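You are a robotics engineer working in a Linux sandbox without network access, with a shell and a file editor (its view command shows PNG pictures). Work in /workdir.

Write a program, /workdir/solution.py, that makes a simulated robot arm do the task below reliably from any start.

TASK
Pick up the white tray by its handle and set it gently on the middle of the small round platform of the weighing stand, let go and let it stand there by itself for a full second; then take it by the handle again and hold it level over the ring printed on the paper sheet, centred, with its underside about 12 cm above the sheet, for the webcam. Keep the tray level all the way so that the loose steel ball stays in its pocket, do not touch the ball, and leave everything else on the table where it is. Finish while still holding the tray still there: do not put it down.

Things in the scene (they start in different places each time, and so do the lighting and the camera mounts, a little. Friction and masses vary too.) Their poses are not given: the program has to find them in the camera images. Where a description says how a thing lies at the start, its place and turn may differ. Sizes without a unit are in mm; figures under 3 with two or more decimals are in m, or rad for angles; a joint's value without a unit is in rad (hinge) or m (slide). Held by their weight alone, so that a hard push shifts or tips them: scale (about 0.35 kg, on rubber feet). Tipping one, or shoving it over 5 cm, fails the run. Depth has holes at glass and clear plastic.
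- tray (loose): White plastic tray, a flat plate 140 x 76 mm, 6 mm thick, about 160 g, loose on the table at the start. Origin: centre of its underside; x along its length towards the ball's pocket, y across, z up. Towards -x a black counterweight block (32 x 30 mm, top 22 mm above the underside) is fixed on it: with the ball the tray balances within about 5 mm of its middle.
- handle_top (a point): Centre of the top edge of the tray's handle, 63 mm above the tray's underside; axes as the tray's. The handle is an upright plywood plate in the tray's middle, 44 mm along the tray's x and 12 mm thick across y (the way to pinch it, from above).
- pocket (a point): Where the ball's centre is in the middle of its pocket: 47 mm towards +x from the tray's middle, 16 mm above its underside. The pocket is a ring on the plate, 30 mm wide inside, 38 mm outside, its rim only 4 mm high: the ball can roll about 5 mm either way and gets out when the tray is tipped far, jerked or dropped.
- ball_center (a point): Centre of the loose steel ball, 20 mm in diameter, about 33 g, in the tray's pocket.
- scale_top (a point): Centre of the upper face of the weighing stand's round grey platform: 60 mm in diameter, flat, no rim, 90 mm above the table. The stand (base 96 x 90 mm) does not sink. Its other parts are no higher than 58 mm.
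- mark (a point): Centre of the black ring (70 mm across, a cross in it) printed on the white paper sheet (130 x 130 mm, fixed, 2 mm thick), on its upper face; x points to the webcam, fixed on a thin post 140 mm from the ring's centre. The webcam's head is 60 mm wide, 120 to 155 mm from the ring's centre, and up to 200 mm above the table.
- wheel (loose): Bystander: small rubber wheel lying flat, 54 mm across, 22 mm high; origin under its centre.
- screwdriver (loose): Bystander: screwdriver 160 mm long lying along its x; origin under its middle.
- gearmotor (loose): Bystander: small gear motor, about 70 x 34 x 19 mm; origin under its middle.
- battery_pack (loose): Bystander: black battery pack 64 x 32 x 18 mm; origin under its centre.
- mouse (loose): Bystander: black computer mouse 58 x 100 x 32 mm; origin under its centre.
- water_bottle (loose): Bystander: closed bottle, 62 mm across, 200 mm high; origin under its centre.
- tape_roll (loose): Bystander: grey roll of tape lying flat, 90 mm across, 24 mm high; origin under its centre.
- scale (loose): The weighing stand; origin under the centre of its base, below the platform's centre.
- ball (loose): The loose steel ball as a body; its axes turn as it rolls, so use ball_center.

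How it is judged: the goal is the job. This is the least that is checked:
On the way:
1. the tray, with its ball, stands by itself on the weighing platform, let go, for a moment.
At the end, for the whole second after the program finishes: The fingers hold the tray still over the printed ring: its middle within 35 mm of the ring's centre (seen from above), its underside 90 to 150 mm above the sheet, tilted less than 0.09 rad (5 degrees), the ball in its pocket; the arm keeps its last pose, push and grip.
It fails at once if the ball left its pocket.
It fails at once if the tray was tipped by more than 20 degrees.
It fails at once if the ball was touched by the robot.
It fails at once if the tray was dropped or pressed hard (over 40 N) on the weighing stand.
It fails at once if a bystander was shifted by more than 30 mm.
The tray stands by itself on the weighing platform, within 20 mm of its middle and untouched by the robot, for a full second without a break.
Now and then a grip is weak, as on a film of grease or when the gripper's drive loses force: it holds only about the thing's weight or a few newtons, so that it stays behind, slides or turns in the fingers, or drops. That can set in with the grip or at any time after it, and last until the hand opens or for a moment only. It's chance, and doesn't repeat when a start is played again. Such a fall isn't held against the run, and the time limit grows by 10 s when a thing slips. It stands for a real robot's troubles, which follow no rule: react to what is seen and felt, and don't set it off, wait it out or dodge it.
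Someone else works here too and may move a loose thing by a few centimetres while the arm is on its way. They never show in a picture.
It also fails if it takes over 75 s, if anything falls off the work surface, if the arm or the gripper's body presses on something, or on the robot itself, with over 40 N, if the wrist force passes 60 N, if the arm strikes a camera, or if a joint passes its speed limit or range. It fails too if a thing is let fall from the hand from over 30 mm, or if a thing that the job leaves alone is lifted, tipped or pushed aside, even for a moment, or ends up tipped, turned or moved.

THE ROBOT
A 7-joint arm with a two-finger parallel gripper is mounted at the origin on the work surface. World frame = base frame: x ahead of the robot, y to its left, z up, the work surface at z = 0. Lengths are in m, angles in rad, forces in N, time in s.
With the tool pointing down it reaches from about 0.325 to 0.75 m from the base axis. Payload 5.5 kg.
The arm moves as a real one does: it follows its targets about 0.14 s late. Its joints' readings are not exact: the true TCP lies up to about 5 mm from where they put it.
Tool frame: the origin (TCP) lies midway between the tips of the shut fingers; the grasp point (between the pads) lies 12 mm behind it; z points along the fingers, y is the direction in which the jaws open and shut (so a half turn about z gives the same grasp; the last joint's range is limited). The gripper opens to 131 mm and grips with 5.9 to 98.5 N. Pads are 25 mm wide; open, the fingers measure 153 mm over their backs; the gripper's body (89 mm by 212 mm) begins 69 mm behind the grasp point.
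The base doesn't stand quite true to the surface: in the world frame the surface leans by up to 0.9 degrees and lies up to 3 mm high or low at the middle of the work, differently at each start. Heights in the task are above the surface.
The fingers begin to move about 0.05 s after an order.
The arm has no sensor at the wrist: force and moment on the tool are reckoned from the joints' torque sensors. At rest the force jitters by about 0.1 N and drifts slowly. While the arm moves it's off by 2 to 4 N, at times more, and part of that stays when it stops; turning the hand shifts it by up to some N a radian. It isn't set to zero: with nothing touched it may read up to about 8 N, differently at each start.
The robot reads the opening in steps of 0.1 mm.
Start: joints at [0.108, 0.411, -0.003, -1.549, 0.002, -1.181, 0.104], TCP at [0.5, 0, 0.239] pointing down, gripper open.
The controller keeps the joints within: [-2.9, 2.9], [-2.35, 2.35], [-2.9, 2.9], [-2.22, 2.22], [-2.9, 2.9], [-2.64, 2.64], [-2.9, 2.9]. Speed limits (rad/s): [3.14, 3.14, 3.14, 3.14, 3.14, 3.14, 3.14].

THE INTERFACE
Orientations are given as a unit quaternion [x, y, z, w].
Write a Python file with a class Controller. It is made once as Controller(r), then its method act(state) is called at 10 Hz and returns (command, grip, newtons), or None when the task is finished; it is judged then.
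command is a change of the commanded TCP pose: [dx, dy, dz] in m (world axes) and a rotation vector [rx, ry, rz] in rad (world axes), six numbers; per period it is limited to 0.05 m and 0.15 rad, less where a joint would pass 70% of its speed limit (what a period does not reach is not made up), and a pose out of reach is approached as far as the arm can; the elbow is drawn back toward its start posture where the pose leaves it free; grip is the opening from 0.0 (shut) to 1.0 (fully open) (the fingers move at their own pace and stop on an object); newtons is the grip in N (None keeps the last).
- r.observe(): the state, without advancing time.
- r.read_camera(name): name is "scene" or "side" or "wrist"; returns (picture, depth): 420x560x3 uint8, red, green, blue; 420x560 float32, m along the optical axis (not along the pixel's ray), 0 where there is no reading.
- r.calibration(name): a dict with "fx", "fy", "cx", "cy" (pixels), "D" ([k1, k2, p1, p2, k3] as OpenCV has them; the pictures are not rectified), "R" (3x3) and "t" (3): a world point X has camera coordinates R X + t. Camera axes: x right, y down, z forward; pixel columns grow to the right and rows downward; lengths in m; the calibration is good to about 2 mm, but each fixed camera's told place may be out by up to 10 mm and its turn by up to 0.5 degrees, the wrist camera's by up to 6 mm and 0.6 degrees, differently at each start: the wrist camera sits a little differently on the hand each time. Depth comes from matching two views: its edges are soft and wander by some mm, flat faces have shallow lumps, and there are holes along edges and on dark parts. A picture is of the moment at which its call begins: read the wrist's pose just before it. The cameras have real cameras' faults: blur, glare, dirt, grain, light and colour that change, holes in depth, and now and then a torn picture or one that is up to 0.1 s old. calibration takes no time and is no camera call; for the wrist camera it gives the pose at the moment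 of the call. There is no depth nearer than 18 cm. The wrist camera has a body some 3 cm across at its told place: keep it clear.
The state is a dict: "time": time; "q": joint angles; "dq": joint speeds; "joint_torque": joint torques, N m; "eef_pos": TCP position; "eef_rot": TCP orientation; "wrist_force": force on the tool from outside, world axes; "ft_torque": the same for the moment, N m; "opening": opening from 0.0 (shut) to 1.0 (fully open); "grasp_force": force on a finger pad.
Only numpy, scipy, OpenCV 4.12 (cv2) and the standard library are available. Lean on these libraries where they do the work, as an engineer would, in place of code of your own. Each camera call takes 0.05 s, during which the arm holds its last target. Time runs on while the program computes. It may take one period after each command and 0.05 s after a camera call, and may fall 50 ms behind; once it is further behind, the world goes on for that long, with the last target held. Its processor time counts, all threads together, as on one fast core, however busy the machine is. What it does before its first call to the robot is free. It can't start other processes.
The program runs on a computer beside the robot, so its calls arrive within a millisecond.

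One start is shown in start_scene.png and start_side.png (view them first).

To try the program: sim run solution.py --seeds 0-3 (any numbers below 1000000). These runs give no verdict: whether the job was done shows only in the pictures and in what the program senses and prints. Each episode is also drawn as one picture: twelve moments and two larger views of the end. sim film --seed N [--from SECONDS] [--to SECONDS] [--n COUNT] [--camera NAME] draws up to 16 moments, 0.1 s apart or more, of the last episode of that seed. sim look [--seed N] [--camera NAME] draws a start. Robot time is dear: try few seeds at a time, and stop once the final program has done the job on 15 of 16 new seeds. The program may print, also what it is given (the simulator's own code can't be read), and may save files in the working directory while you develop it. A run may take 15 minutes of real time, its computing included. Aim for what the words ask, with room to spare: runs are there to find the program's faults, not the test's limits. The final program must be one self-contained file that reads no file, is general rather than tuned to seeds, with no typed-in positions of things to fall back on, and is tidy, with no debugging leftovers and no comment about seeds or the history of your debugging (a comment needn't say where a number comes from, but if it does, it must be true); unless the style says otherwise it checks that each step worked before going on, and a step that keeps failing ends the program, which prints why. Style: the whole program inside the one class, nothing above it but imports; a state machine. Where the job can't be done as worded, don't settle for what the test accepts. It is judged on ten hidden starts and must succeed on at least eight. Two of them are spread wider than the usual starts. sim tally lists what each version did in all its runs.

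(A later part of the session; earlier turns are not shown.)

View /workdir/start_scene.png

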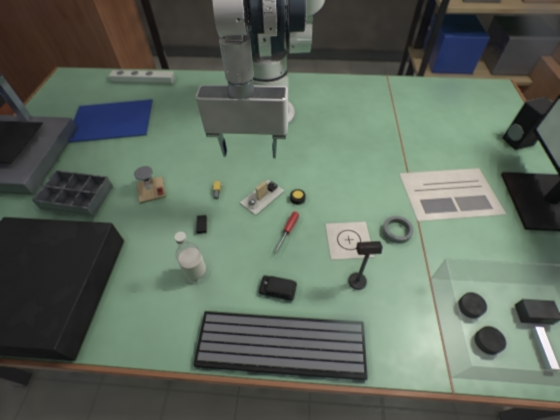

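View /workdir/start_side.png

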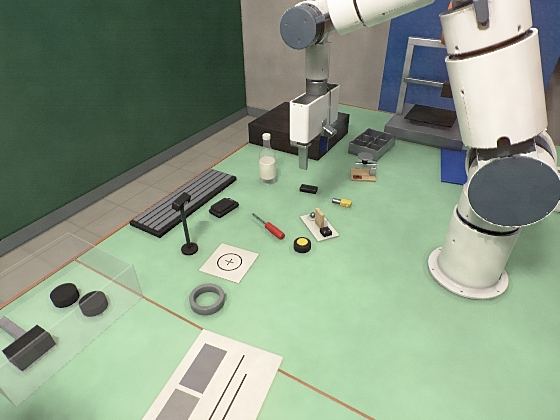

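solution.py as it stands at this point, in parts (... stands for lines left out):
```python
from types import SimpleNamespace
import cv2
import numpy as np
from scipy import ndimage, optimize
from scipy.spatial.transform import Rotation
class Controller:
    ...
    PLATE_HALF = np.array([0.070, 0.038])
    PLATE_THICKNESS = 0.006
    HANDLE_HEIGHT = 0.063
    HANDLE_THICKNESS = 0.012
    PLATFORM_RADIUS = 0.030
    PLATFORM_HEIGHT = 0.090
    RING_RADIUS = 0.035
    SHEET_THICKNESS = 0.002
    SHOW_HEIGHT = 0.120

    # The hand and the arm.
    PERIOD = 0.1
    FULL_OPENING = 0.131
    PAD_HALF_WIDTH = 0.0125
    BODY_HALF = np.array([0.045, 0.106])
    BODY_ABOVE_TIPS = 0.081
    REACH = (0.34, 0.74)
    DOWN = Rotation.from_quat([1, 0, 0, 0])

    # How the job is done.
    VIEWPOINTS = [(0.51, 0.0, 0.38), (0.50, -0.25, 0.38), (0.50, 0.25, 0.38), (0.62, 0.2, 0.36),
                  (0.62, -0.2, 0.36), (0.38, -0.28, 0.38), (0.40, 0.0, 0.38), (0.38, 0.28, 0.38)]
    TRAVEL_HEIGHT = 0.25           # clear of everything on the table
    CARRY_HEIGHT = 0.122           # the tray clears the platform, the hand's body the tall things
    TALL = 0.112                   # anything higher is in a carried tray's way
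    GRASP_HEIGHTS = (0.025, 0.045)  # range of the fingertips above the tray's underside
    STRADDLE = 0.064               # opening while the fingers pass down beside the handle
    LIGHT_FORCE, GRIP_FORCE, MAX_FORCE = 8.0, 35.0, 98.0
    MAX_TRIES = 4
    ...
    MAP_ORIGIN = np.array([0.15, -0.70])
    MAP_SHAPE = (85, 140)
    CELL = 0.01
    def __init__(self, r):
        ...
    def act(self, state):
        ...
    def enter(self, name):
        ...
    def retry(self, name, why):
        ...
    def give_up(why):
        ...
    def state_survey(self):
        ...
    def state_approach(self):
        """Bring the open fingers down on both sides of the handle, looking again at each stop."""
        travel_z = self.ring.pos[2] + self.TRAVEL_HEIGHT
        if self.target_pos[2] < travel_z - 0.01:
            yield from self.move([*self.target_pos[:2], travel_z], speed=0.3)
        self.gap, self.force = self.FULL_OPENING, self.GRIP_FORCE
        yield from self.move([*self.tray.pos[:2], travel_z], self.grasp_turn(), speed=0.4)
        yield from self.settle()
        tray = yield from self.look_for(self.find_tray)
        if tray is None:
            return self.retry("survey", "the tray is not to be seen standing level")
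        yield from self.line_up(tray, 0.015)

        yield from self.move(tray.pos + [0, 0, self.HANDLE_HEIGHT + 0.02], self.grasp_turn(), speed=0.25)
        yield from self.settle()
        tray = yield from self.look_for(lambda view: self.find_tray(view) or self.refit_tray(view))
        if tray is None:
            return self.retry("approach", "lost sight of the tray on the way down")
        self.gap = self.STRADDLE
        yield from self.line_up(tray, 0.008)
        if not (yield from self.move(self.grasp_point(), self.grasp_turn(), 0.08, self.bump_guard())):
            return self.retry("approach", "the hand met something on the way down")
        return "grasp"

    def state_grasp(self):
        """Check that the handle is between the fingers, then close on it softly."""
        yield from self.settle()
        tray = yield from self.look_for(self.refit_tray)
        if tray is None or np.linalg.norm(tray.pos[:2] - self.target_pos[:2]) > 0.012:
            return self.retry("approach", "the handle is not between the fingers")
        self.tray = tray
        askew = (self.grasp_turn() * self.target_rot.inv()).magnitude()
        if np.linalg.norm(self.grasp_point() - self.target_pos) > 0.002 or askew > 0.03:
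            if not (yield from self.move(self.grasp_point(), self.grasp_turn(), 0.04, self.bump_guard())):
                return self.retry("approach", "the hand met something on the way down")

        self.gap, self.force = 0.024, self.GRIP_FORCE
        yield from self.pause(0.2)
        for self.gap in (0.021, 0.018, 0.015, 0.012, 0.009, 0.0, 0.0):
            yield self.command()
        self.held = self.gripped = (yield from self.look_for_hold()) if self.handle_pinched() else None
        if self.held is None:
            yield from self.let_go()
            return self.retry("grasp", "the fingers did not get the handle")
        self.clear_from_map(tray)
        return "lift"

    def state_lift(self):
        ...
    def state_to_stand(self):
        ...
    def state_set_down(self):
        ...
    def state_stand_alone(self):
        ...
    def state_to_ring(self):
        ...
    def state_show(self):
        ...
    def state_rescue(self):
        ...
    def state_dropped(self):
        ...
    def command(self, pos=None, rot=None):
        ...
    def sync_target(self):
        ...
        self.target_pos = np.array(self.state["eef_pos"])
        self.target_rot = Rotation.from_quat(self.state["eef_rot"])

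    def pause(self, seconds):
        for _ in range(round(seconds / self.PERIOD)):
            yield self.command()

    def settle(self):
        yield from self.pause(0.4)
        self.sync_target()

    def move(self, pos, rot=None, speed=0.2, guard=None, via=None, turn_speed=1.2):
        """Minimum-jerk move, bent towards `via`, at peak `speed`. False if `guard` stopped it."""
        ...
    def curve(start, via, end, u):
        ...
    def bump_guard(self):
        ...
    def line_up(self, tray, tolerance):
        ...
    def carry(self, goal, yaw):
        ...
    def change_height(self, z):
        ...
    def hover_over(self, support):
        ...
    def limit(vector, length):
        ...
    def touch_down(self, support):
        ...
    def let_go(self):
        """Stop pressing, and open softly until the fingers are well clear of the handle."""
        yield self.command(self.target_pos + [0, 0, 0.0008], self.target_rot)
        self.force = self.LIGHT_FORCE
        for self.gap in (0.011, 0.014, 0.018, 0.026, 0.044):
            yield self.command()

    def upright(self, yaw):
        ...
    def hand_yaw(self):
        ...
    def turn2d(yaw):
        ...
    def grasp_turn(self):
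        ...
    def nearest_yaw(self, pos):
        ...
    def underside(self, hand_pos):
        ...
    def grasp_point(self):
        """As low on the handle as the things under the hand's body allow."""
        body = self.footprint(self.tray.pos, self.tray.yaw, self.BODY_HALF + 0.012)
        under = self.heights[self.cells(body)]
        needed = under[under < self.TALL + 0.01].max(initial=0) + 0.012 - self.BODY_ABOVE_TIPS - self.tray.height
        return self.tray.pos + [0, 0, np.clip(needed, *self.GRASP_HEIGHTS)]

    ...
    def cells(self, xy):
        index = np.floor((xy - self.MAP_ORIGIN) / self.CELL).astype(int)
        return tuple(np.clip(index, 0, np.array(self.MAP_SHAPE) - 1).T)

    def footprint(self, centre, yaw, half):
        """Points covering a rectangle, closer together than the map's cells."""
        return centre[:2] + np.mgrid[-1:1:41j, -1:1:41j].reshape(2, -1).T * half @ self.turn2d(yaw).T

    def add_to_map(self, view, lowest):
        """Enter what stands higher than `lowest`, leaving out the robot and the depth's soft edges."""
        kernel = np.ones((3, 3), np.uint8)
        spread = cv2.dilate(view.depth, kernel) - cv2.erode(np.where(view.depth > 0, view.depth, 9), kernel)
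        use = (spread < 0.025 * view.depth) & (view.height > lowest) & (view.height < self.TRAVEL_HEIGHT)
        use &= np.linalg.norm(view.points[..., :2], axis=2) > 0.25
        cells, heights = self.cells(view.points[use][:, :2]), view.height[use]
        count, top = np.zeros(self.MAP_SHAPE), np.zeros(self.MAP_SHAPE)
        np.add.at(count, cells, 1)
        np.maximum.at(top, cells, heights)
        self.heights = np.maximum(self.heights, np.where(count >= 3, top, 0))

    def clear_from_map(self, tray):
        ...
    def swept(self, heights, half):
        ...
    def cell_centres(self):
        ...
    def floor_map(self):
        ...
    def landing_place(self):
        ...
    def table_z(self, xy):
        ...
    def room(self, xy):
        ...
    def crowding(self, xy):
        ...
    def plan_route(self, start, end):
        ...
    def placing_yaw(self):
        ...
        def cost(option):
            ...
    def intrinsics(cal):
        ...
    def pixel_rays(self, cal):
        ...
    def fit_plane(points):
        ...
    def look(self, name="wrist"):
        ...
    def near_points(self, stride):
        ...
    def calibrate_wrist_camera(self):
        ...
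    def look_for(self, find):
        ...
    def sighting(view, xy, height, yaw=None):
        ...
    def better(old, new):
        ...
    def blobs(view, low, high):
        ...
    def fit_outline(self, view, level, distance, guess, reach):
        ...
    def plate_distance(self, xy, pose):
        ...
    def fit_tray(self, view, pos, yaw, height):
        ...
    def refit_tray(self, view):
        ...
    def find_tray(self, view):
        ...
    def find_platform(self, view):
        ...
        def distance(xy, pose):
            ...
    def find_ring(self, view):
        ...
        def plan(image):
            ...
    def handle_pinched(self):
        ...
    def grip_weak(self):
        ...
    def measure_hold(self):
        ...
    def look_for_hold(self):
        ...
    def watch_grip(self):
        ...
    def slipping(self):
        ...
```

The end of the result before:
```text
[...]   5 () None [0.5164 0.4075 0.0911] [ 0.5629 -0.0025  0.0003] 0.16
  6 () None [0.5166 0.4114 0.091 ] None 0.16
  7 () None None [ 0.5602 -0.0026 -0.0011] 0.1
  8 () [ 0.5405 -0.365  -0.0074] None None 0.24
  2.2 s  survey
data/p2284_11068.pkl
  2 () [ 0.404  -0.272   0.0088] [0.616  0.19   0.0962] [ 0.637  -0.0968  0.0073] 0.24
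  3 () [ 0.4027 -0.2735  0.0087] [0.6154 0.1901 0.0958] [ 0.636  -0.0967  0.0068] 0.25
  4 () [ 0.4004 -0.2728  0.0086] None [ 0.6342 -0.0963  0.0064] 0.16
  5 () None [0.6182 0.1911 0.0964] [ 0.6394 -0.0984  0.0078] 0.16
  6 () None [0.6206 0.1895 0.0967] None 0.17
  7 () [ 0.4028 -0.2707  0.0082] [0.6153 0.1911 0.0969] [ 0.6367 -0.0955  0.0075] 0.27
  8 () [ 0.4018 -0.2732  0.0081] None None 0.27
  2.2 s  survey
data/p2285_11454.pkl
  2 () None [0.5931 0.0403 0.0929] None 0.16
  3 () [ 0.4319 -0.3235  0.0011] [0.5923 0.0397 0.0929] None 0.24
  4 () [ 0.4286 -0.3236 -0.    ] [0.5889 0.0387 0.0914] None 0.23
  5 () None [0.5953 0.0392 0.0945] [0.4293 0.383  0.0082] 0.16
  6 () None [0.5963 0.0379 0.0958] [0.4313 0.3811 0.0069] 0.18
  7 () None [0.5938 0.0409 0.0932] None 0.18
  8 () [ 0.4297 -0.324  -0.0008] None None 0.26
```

```bash
cd /workdir; cat > go.sh <<'E'
mkdir -p old; mv logs/* old/ 2>/dev/null
cat solution.py wrap.txt $2 > dev.py; sim run dev.py --seeds $1 | grep -v '^         \(tray\|plat\)' | awk '/ s  [a-z_]+$/{printf "%s:%s ",$1,$3;next}{print}'
python3 summ.py
E
cat > summ.py <<'E'
import pickle,glob,numpy as np
for f in sorted(glob.glob('logs/*')):
    d=pickle.load(open(f,'rb')); H=dict(d['H'])
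    dips=[(n,round(s['time'],1),round(s['grasp_force'],1),fo) for n,s,tp,g,fo in d['L'] if g==0 and n!='grasp' and s['grasp_force']<25 and fo>30]
    h=[(v['depth'],v['pitch']) for t,v in d['H'] if v]
    print(f,'none',sum(v is None for t,v in d['H']),'hold',h and np.round([np.min(h,0),np.max(h,0)],4).T.tolist(),'dips',dips[:12])
E
cat > tr.py <<'E'
import pickle,glob,numpy as np,sys
np.set_printoptions(precision=4,suppress=True,linewidth=200)
d=pickle.load(open((glob.glob(f'logs/*{sys.argv[1]}*')+glob.glob(f'old/*{sys.argv[1]}*'))[0],'rb'))
for n,s,tp,g,f in d['L']:
    if float(sys.argv[2])<s['time']<float(sys.argv[3]): 
        print(n,round(s['time'],2),s['eef_pos'],np.round((s['eef_pos']-tp)*1e3,1),np.round(s['wrist_force'],1),round(s['opening']*131,1),round(s['grasp_force'],1),f,[h and [round(float(v),4) for v in h.values()] for t,h in d['H'] if t==s['time']])
E
bash go.sh 0,4,5,6,7,8
```

```text
seed 0: stopped at 10.11 s: the force at the wrist passed 60 N (10.11 s)
  peaks (forces smoothed over 0.04 s; joint_speed as a share of its limit): {'wrist_N': 60.0, 'joint_speed': 0.49}
  printed:
    tag 17619_31688
0.0:survey 5.3:approach seed 4: ran (30.75 s)
  peaks (forces smoothed over 0.04 s; joint_speed as a share of its limit): {'wrist_N': 5.26, 'joint_speed': 0.3}
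  printed:
    tag 17619_31693
0.0:survey 5.3:approach 9.8:grasp 11.2:lift 12.4:to_stand 16.6:set_down 20.8:stand_alone       it stands 1.0 mm from the platform's middle
22.1:grasp 23.4:lift 24.8:to_ring 28.9:show 29.2:done     ring [ 0.4924 -0.3215  0.0054] mount [0.0005 0.0012 0.0018]
seed 5: ran (39.05 s)
  peaks (forces smoothed over 0.04 s; joint_speed as a share of its limit): {'wrist_N': 6.18, 'joint_speed': 0.3}
  printed:
    tag 17619_31691
0.0:survey 5.3:approach 11.9:grasp 13.2:lift 14.6:to_stand 23.9:set_down 28.2:stand_alone       it stands 2.1 mm from the platform's middle
29.6:grasp 31.4:lift 32.8:to_ring 37.1:show 37.5:done     ring [ 0.5585  0.0003 -0.0018] mount [ 0.0034  0.0026 -0.0007]
seed 6: ran (34.35 s)
  peaks (forces smoothed over 0.04 s; joint_speed as a share of its limit): {'wrist_N': 9.08, 'joint_speed': 0.3}
  printed:
    tag 17619_31695
0.0:survey 5.3:approach 11.6:grasp 12.9:lift 14.2:to_stand 20.9:set_down 25.2:stand_alone       it stands 0.6 mm from the platform's middle
26.6:grasp 27.9:lift 29.2:to_ring 32.5:show 32.9:done     ring [ 0.637  -0.0938  0.0003] mount [-0.0015  0.0029 -0.0066]
seed 7: ran (34.35 s)
  peaks (forces smoothed over 0.04 s; joint_speed as a share of its limit): {'wrist_N': 7.14, 'joint_speed': 0.59}
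  printed:
    tag 17680_934
0.0:survey 5.3:approach 11.9:grasp 13.2:lift 14.6:to_stand 19.5:set_down 23.8:stand_alone       it stands 2.8 mm from the platform's middle
25.1:grasp 26.4:lift 27.8:to_ring 32.5:show 32.9:done     ring [0.4313 0.3819 0.0039] mount [-0.0014 -0.0004 -0.0046]
seed 8: ran (35.0 s)
  peaks (forces smoothed over 0.04 s; joint_speed as a share of its limit): {'wrist_N': 9.67, 'joint_speed': 0.3}; upsets: ['scale was moved 16 mm at 18.4 s']
  printed:
    tag 18057_22774
0.0:survey 5.3:approach 10.3:grasp 11.7:lift 12.9:to_stand 21.1:set_down 25.4:stand_alone       it stands 2.6 mm from the platform's middle
26.8:grasp 28.4:lift 29.8:to_ring 33.1:show 33.5:done     ring [ 0.5906 -0.0765 -0.0004] mount [-0.0023 -0.0007 -0.004 ]
seed 0 drawn, picture: /workdir/pics/film_18_0.png
seed 4 drawn, picture: /workdir/pics/film_18_4.png
seed 5 drawn, picture: /workdir/pics/film_18_5.png
seed 6 drawn, picture: /workdir/pics/film_18_6.png
seed 7 drawn, picture: /workdir/pics/film_18_7.png
seed 8 drawn, picture: /workdir/pics/film_18_8.png
6 run
logs/17619_31691.pkl none 0 hold [[0.0193, 0.0242], [-0.0003, 0.0098]] dips []
logs/17619_31693.pkl none 0 hold [[0.0178, 0.0182], [0.0042, 0.0176]] dips []
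logs/17619_31695.pkl none 0 hold [[0.0176, 0.0184], [-0.0028, 0.0105]] dips []
logs/17680_934.pkl none 0 hold [[0.0179, 0.0185], [-0.0066, 0.0031]] dips []
logs/18057_22774.pkl none 0 hold [[0.0191, 0.0196], [0.0053, 0.0178]] dips []
```

```bash
cd /workdir; sim film --seed 0 --from 8.6 --to 10.1 --n 6 --camera scene; sim film --seed 0 --from 8.6 --to 10.1 --n 6 --camera wrist;  sim film --seed 0 --from 9.6 --to 10.1 --n 2 --camera side
```

View /workdir/pics/film_18_0.png

```text
picture: /workdir/pics/part_0_0.png
picture: /workdir/pics/part_1_0.png
picture: /workdir/pics/part_2_0.png
```

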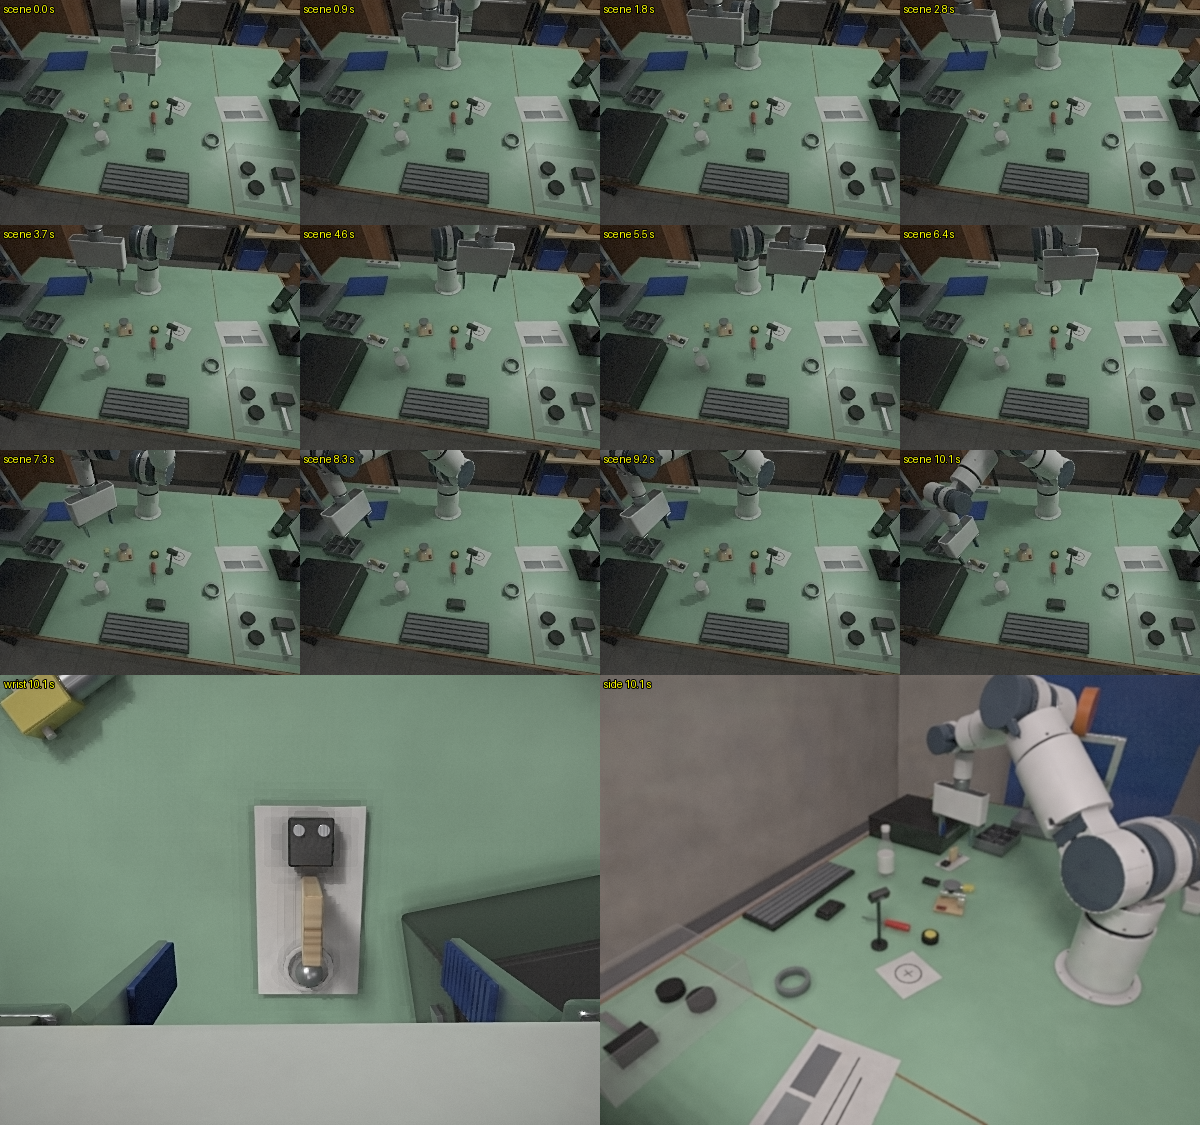

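```bash
cd /workdir; python3 - <<'E'
s=open('solution.py').read()
def rep(a,b):
    global s
    assert s.count(a)==1,a
    s=s.replace(a,b)
rep("""        yield from self.move(tray.pos + [0, 0, self.HANDLE_HEIGHT + 0.02], self.grasp_turn(), speed=0.25)
""","""        stop = max(self.HANDLE_HEIGHT, self.highest_beside_tray(self.OPEN_FINGERS_HALF + 0.025)) + 0.02
        yield from self.move(tray.pos + [0, 0, stop], self.grasp_turn(), speed=0.25)
""")
rep("""        self.gap = self.STRADDLE
""","""        self.gap = self.STRADDLE
        yield from self.pause(0.3)
""")
rep("""        body = self.footprint(self.tray.pos, self.tray.yaw, self.BODY_HALF + 0.012)
        under = self.heights[self.cells(body)]
        needed = under[under < self.TALL + 0.01].max(initial=0) + 0.012 - self.BODY_ABOVE_TIPS - self.tray.height
""","""        needed = self.highest_beside_tray(self.BODY_HALF + 0.012) + 0.012 - self.BODY_ABOVE_TIPS
""")
rep("""    def add_to_map(""","""    def highest_beside_tray(self, half):
        \"\"\"How far the highest thing in a rectangle about the tray rises above the tray's underside.\"\"\"
        return self.heights[self.cells(self.footprint(self.tray.pos, self.tray.yaw, half))].max() - self.tray.height

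    def add_to_map(""")
rep("""    BODY_HALF =""","""    OPEN_FINGERS_HALF = np.array([0.0125, 0.077])
    BODY_HALF =""")
rep("""        for self.gap in (0.021, 0.018, 0.015, 0.012, 0.009, 0.0, 0.0):
            yield self.command()
""","""        yield from self.move_fingers(0.021, 0.018, 0.015, 0.012, 0.009, 0.0, 0.0)
""")
rep("""        for self.gap in (0.011, 0.014, 0.018, 0.026, 0.044):
            yield self.command()
""","""        yield from self.move_fingers(0.011, 0.014, 0.018, 0.026, 0.044)
""")
rep("""    def settle(self):""","""    def move_fingers(self, *gaps):
        for gap in gaps:
            self.gap = gap
            yield self.command()

    def settle(self):""")
open('solution.py','w').write(s)
E
python3 tr.py 22774 21 27; bash go.sh 0,9,10,11,12,13
```

```text
set_down 21.05 [ 0.3845 -0.3646  0.1474] [ 2.7 -9.5  1.3] [ 0.8  0.1 -0.2] 11.9 35.0 35.0 [[0.0194, 0.0104]]
set_down 21.25 [ 0.3835 -0.3638  0.1466] [  7.1 -27.8   2.9] [ 2.6 -1.8  0.3] 11.9 35.0 35.0 [[0.0194, 0.0118]]
set_down 21.4 [ 0.3808 -0.3546  0.1451] [ 12.1 -45.3   4.9] [ 3.4 -3.2 -0.1] 11.9 35.0 35.0 [[0.0195, 0.0095]]
set_down 21.55 [ 0.3767 -0.3359  0.1437] [ 14.  -47.6   6.3] [ 4.9 -3.3 -0.9] 11.9 35.0 35.0 [[0.0194, 0.0122]]
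set_down 21.7 [ 0.3699 -0.31    0.1408] [ 10.8 -34.7   5.1] [ 2.8 -2.  -0.2] 11.9 35.0 35.0 [[0.0193, 0.0134]]
set_down 21.85 [ 0.364  -0.2889  0.1385] [  7.3 -21.6   3.8] [ 3.1 -0.8  0.7] 11.9 35.0 35.0 [[0.0193, 0.0122]]
set_down 22.0 [ 0.3596 -0.2757  0.1367] [  4.4 -13.4   2.7] [ 2.8 -2.1  0.7] 11.9 35.0 35.0 [[0.0193, 0.0126]]
set_down 22.15 [ 0.3566 -0.2676  0.1355] [ 2.3 -8.4  1.9] [ 1.7 -2.9  1.3] 11.9 35.0 35.0 [[0.0193, 0.0126]]
set_down 22.3 [ 0.3549 -0.2624  0.1347] [ 1.1 -5.2  1.3] [ 1.4 -2.5  1.1] 11.9 35.0 35.0 [[0.0193, 0.0137]]
set_down 22.45 [ 0.3539 -0.2592  0.1342] [ 0.4 -3.1  6.6] [ 2.  -1.8  0.4] 11.9 35.0 35.0 [[0.0193, 0.0139]]
set_down 22.6 [ 0.3535 -0.2573  0.1337] [ 0.2 -1.9  9.8] [ 2.2 -1.9  0.9] 11.9 35.0 35.0 [[0.0194, 0.0124]]
set_down 22.75 [ 0.3541 -0.2564  0.1312] [ 1.  -1.5  9.6] [ 1.5 -1.6  1.7] 11.9 35.0 35.0 [[0.0195, 0.0082]]
set_down 22.9 [ 0.3533 -0.2552  0.1262] [ 0.2 -0.6  6. ] [ 1.6 -1.8  2.1] 11.9 35.0 35.0 [[0.0194, 0.0117]]
set_down 23.05 [ 0.3528 -0.2545  0.1228] [-0.3 -0.1  3.4] [ 1.  -1.4  2.3] 11.9 35.0 35.0 [[0.0194, 0.0124]]
set_down 23.2 [ 0.3527 -0.2541  0.121 ] [-0.3  0.2  2.2] [ 1.6 -1.   2.3] 11.9 35.0 35.0 [[0.0194, 0.0112]]
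set_down 23.35 [ 0.3523 -0.2542  0.1201] [-0.7  0.1  1.3] [ 1.6 -0.9  2.1] 11.9 35.0 8.0 [[0.0193, 0.0126]]
set_down 23.5 [ 0.3523 -0.2539  0.1195] [-0.7  0.4  0.7] [ 1.6 -1.1  2.1] 12.0 8.0 8.0 []
set_down 23.6 [ 0.3524 -0.2539  0.1194] [-0.6  0.4  1.4] [ 1.5 -1.2  1.9] 12.0 8.0 8.0 [[0.0194, 0.0119]]
set_down 23.75 [ 0.3524 -0.2538  0.1193] [-0.6  0.6  2.1] [ 1.2 -1.1  2.2] 12.0 8.0 8.0 [[0.0194, 0.0117]]
set_down 23.9 [ 0.3526 -0.2538  0.1186] [-0.4  0.5  2. ] [ 1.3 -1.2  2.1] 12.0 8.0 8.0 [[0.0192, 0.0157]]
set_down 24.05 [ 0.3522 -0.2539  0.1178] [-0.8  0.4  1.8] [ 1.6 -1.5  2. ] 12.0 8.0 8.0 [[0.0193, 0.0137]]
set_down 24.2 [ 0.3522 -0.254   0.1171] [-0.8  0.4  1.8] [ 1.7 -1.4  2. ] 12.0 8.0 8.0 [[0.0192, 0.0146]]
set_down 24.35 [ 0.3522 -0.254   0.1165] [-0.8  0.4  1.8] [ 1.6 -1.3  1.8] 12.0 8.0 8.0 [[0.0193, 0.0132]]
set_down 24.5 [ 0.3522 -0.254   0.1159] [-0.8  0.3  1.8] [ 1.8 -1.3  2. ] 12.0 8.0 8.0 [[0.0194, 0.011]]
set_down 24.65 [ 0.3522 -0.2539  0.1153] [-0.8  0.4  1.7] [ 1.9 -1.4  2.3] 12.0 8.0 8.0 [[0.0194, 0.0115]]
set_down 24.8 [ 0.3523 -0.254   0.115 ] [-0.7  0.3  0.6] [ 1.4 -0.9  6.7] 12.0 8.0 8.0 [[0.0194, 0.0112]]
set_down 24.95 [ 0.3524 -0.254   0.1148] [-0.6  0.3  0.5] [ 0.4 -0.2 14.3] 12.0 8.0 8.0 []
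set_down 25.05 [ 0.3524 -0.254   0.1148] [-0.6  0.3  0.5] [ 0.3 -0.6 13.7] 12.0 8.0 8.0 []
set_down 25.15 [ 0.3526 -0.2537  0.1145] [-0.4  0.6  0.1] [ 2.1 -1.2  4. ] 13.2 0.0 8.0 []
set_down 25.25 [ 0.3528 -0.2538  0.1147] [-0.2  0.6  0.3] [ 2.3 -1.6  4.7] 16.4 0.0 8.0 []
set_down 25.35 [ 0.3526 -0.2537  0.1146] [-0.4  0.6  0.2] [ 2.3 -1.5  4. ] 22.1 0.0 8.0 []
stand_alone 25.45 [ 0.3521 -0.254   0.1146] [-0.9  0.3  0.2] [ 1.8 -1.4  3.5] 30.6 0.0 8.0 []
stand_alone 25.55 [ 0.3522 -0.254   0.1147] [-0.8  0.3  0.3] [ 2.  -1.4  3.8] 42.2 0.0 8.0 []
stand_alone 25.65 [ 0.3522 -0.254   0.1146] [-0.8  0.3  0.3] [ 2.1 -1.7  3.7] 43.7 0.0 8.0 []
stand_alone 25.75 [ 0.3523 -0.2538  0.1146] [-0.7  0.5  0.2] [ 1.8 -1.6  3.6] 44.0 0.0 8.0 []
stand_alone 25.85 [ 0.3524 -0.2538  0.1146] [-0.6  0.6  0.3] [ 1.8 -1.5  3.5] 44.0 0.0 8.0 []
stand_alone 25.95 [ 0.3523 -0.2538  0.1147] [-0.7  0.5  0.3] [ 2.1 -1.6  3.6] 44.0 0.0 8.0 []
stand_alone 26.05 [ 0.352  -0.2536  0.1146] [-1.   0.7  0.3] [ 1.7 -1.7  3.7] 44.0 0.0 8.0 []
stand_alone 26.15 [ 0.3519 -0.2536  0.1146] [-1.1  0.7  0.3] [ 1.7 -1.7  3.6] 44.0 0.0 8.0 []
stand_alone 26.25 [ 0.3519 -0.2536  0.1147] [-1.1  0.7  0.3] [ 1.8 -1.7  3.5] 44.0 0.0 8.0 []
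stand_alone 26.35 [ 0.3518 -0.2536  0.1147] [-1.2  0.7  0.3] [ 2.1 -1.7  3.6] 44.0 0.0 8.0 []
stand_alone 26.45 [ 0.3518 -0.2536  0.1147] [-1.2  0.7  0.3] [ 2.1 -1.6  3.6] 44.0 0.0 8.0 []
stand_alone 26.55 [ 0.3518 -0.2534  0.1147] [-1.2  0.9  0.3] [ 2.1 -1.6  3.5] 44.0 0.0 8.0 []
stand_alone 26.65 [ 0.3518 -0.2535  0.1147] [-1.2  0.9  0.3] [ 2.2 -1.6  3.5] 44.0 0.0 8.0 []
grasp 26.75 [ 0.3518 -0.2535  0.1147] [-1.2  0.8  0.3] [ 2.1 -1.6  3.5] 44.0 0.0 8.0 []
grasp 26.9 [ 0.3519 -0.2536  0.1148] [-1.1  0.7  0.4] [ 1.8 -1.3  3.4] 44.0 0.0 8.0 []
seed 0: ran (34.8 s)
  peaks (forces smoothed over 0.04 s; joint_speed as a share of its limit): {'wrist_N': 13.68, 'joint_speed': 0.49}
  printed:
    tag 18472_5819
0.0:survey 5.3:approach 12.8:grasp 14.2:lift 15.4:to_stand 19.5:set_down 23.9:stand_alone       it stands 1.3 mm from the platform's middle
25.2:grasp 27.2:lift 28.5:to_ring 32.9:show 33.3:done     ring [0.434  0.2605 0.0052] mount [-0.0042  0.0027 -0.0042]
seed 9: ran (34.55 s)
  peaks (forces smoothed over 0.04 s; joint_speed as a share of its limit): {'wrist_N': 6.69, 'joint_speed': 0.3}; upsets: ['scale was moved 22 mm at 18.2 s']
  printed:
    tag 18472_5822
0.0:survey 5.3:approach 12.4:grasp 13.8:lift 15.1:to_stand 19.7:set_down 23.9:stand_alone       it stands 2.0 mm from the platform's middle
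25.2:grasp 26.9:lift 28.2:to_ring 32.6:show 33.0:done     ring [0.4528 0.152  0.0001] mount [-0.0005  0.0036 -0.0046]
seed 10: ran (33.25 s)
  peaks (forces smoothed over 0.04 s; joint_speed as a share of its limit): {'wrist_N': 4.92, 'joint_speed': 0.48}
  printed:
    tag 18473_5823
0.0:survey 5.3:approach 12.3:grasp 13.7:lift 14.9:to_stand 19.4:set_down 23.9:stand_alone       it stands 1.5 mm from the platform's middle
25.1:grasp 26.6:lift 27.9:to_ring 31.4:show 31.8:done     ring [0.6348 0.2581 0.0024] mount [-0.004  -0.0027  0.0001]
seed 11: ran (34.9 s)
  peaks (forces smoothed over 0.04 s; joint_speed as a share of its limit): {'wrist_N': 11.99, 'joint_speed': 0.3}
  printed:
    tag 18472_5827
0.0:survey 5.3:approach 10.2:grasp 11.6:lift 12.8:to_stand 20.5:set_down 25.1:stand_alone       it stands 1.6 mm from the platform's middle
26.4:grasp 27.8:lift 29.1:to_ring 33.0:show 33.4:done     ring [ 0.4849 -0.0289 -0.0016] mount [-0.0055  0.0032 -0.0013]
seed 12: ran (33.8 s)
  peaks (forces smoothed over 0.04 s; joint_speed as a share of its limit): {'wrist_N': 7.76, 'joint_speed': 0.3}
  printed:
    tag 18770_30065
0.0:survey 5.3:approach 12.1:grasp 13.4:lift 14.8:to_stand 18.9:set_down 23.2:stand_alone       it stands 1.6 mm from the platform's middle
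24.5:grasp 25.9:lift 27.2:to_ring 31.9:show 32.3:done     ring [ 0.3973  0.3813 -0.0009] mount [ 0.0009  0.0005 -0.0058]
seed 13: ran (32.25 s)
  peaks (forces smoothed over 0.04 s; joint_speed as a share of its limit): {'wrist_N': 7.45, 'joint_speed': 0.39}; upsets: ['scale was moved 32 mm at 9.0 s']
  printed:
    tag 18778_30611
0.0:survey 5.3:approach 11.9:grasp 13.2:lift 14.6:to_stand 17.7:set_down 21.8:stand_alone       it stands 0.3 mm from the platform's middle
23.1:grasp 24.5:lift 25.8:to_ring 30.4:show 30.8:done     ring [0.4726 0.3174 0.0025] mount [-0.0007  0.0041 -0.0057]
seed 0 drawn, picture: /workdir/pics/film_24_0.png
seed 9 drawn, picture: /workdir/pics/film_24_9.png
seed 10 drawn, picture: /workdir/pics/film_24_10.png
seed 11 drawn, picture: /workdir/pics/film_24_11.png
seed 12 drawn, picture: /workdir/pics/film_24_12.png
seed 13 drawn, picture: /workdir/pics/film_24_13.png
6 run
logs/18472_5819.pkl none 0 hold [[0.019, 0.0276], [-0.0063, 0.005]] dips []
logs/18472_5822.pkl none 0 hold [[0.0175, 0.0195], [-0.0168, -0.0052]] dips []
logs/18472_5827.pkl none 0 hold [[0.0185, 0.0193], [-0.0045, 0.0108]] dips []
logs/18473_5823.pkl none 0 hold [[0.0182, 0.0187], [0.0012, 0.014]] dips []
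logs/18770_30065.pkl none 0 hold [[0.0177, 0.0183], [-0.0175, -0.0054]] dips []
logs/18778_30611.pkl none 0 hold [[0.0183, 0.0188], [-0.0, 0.0089]] dips []
```

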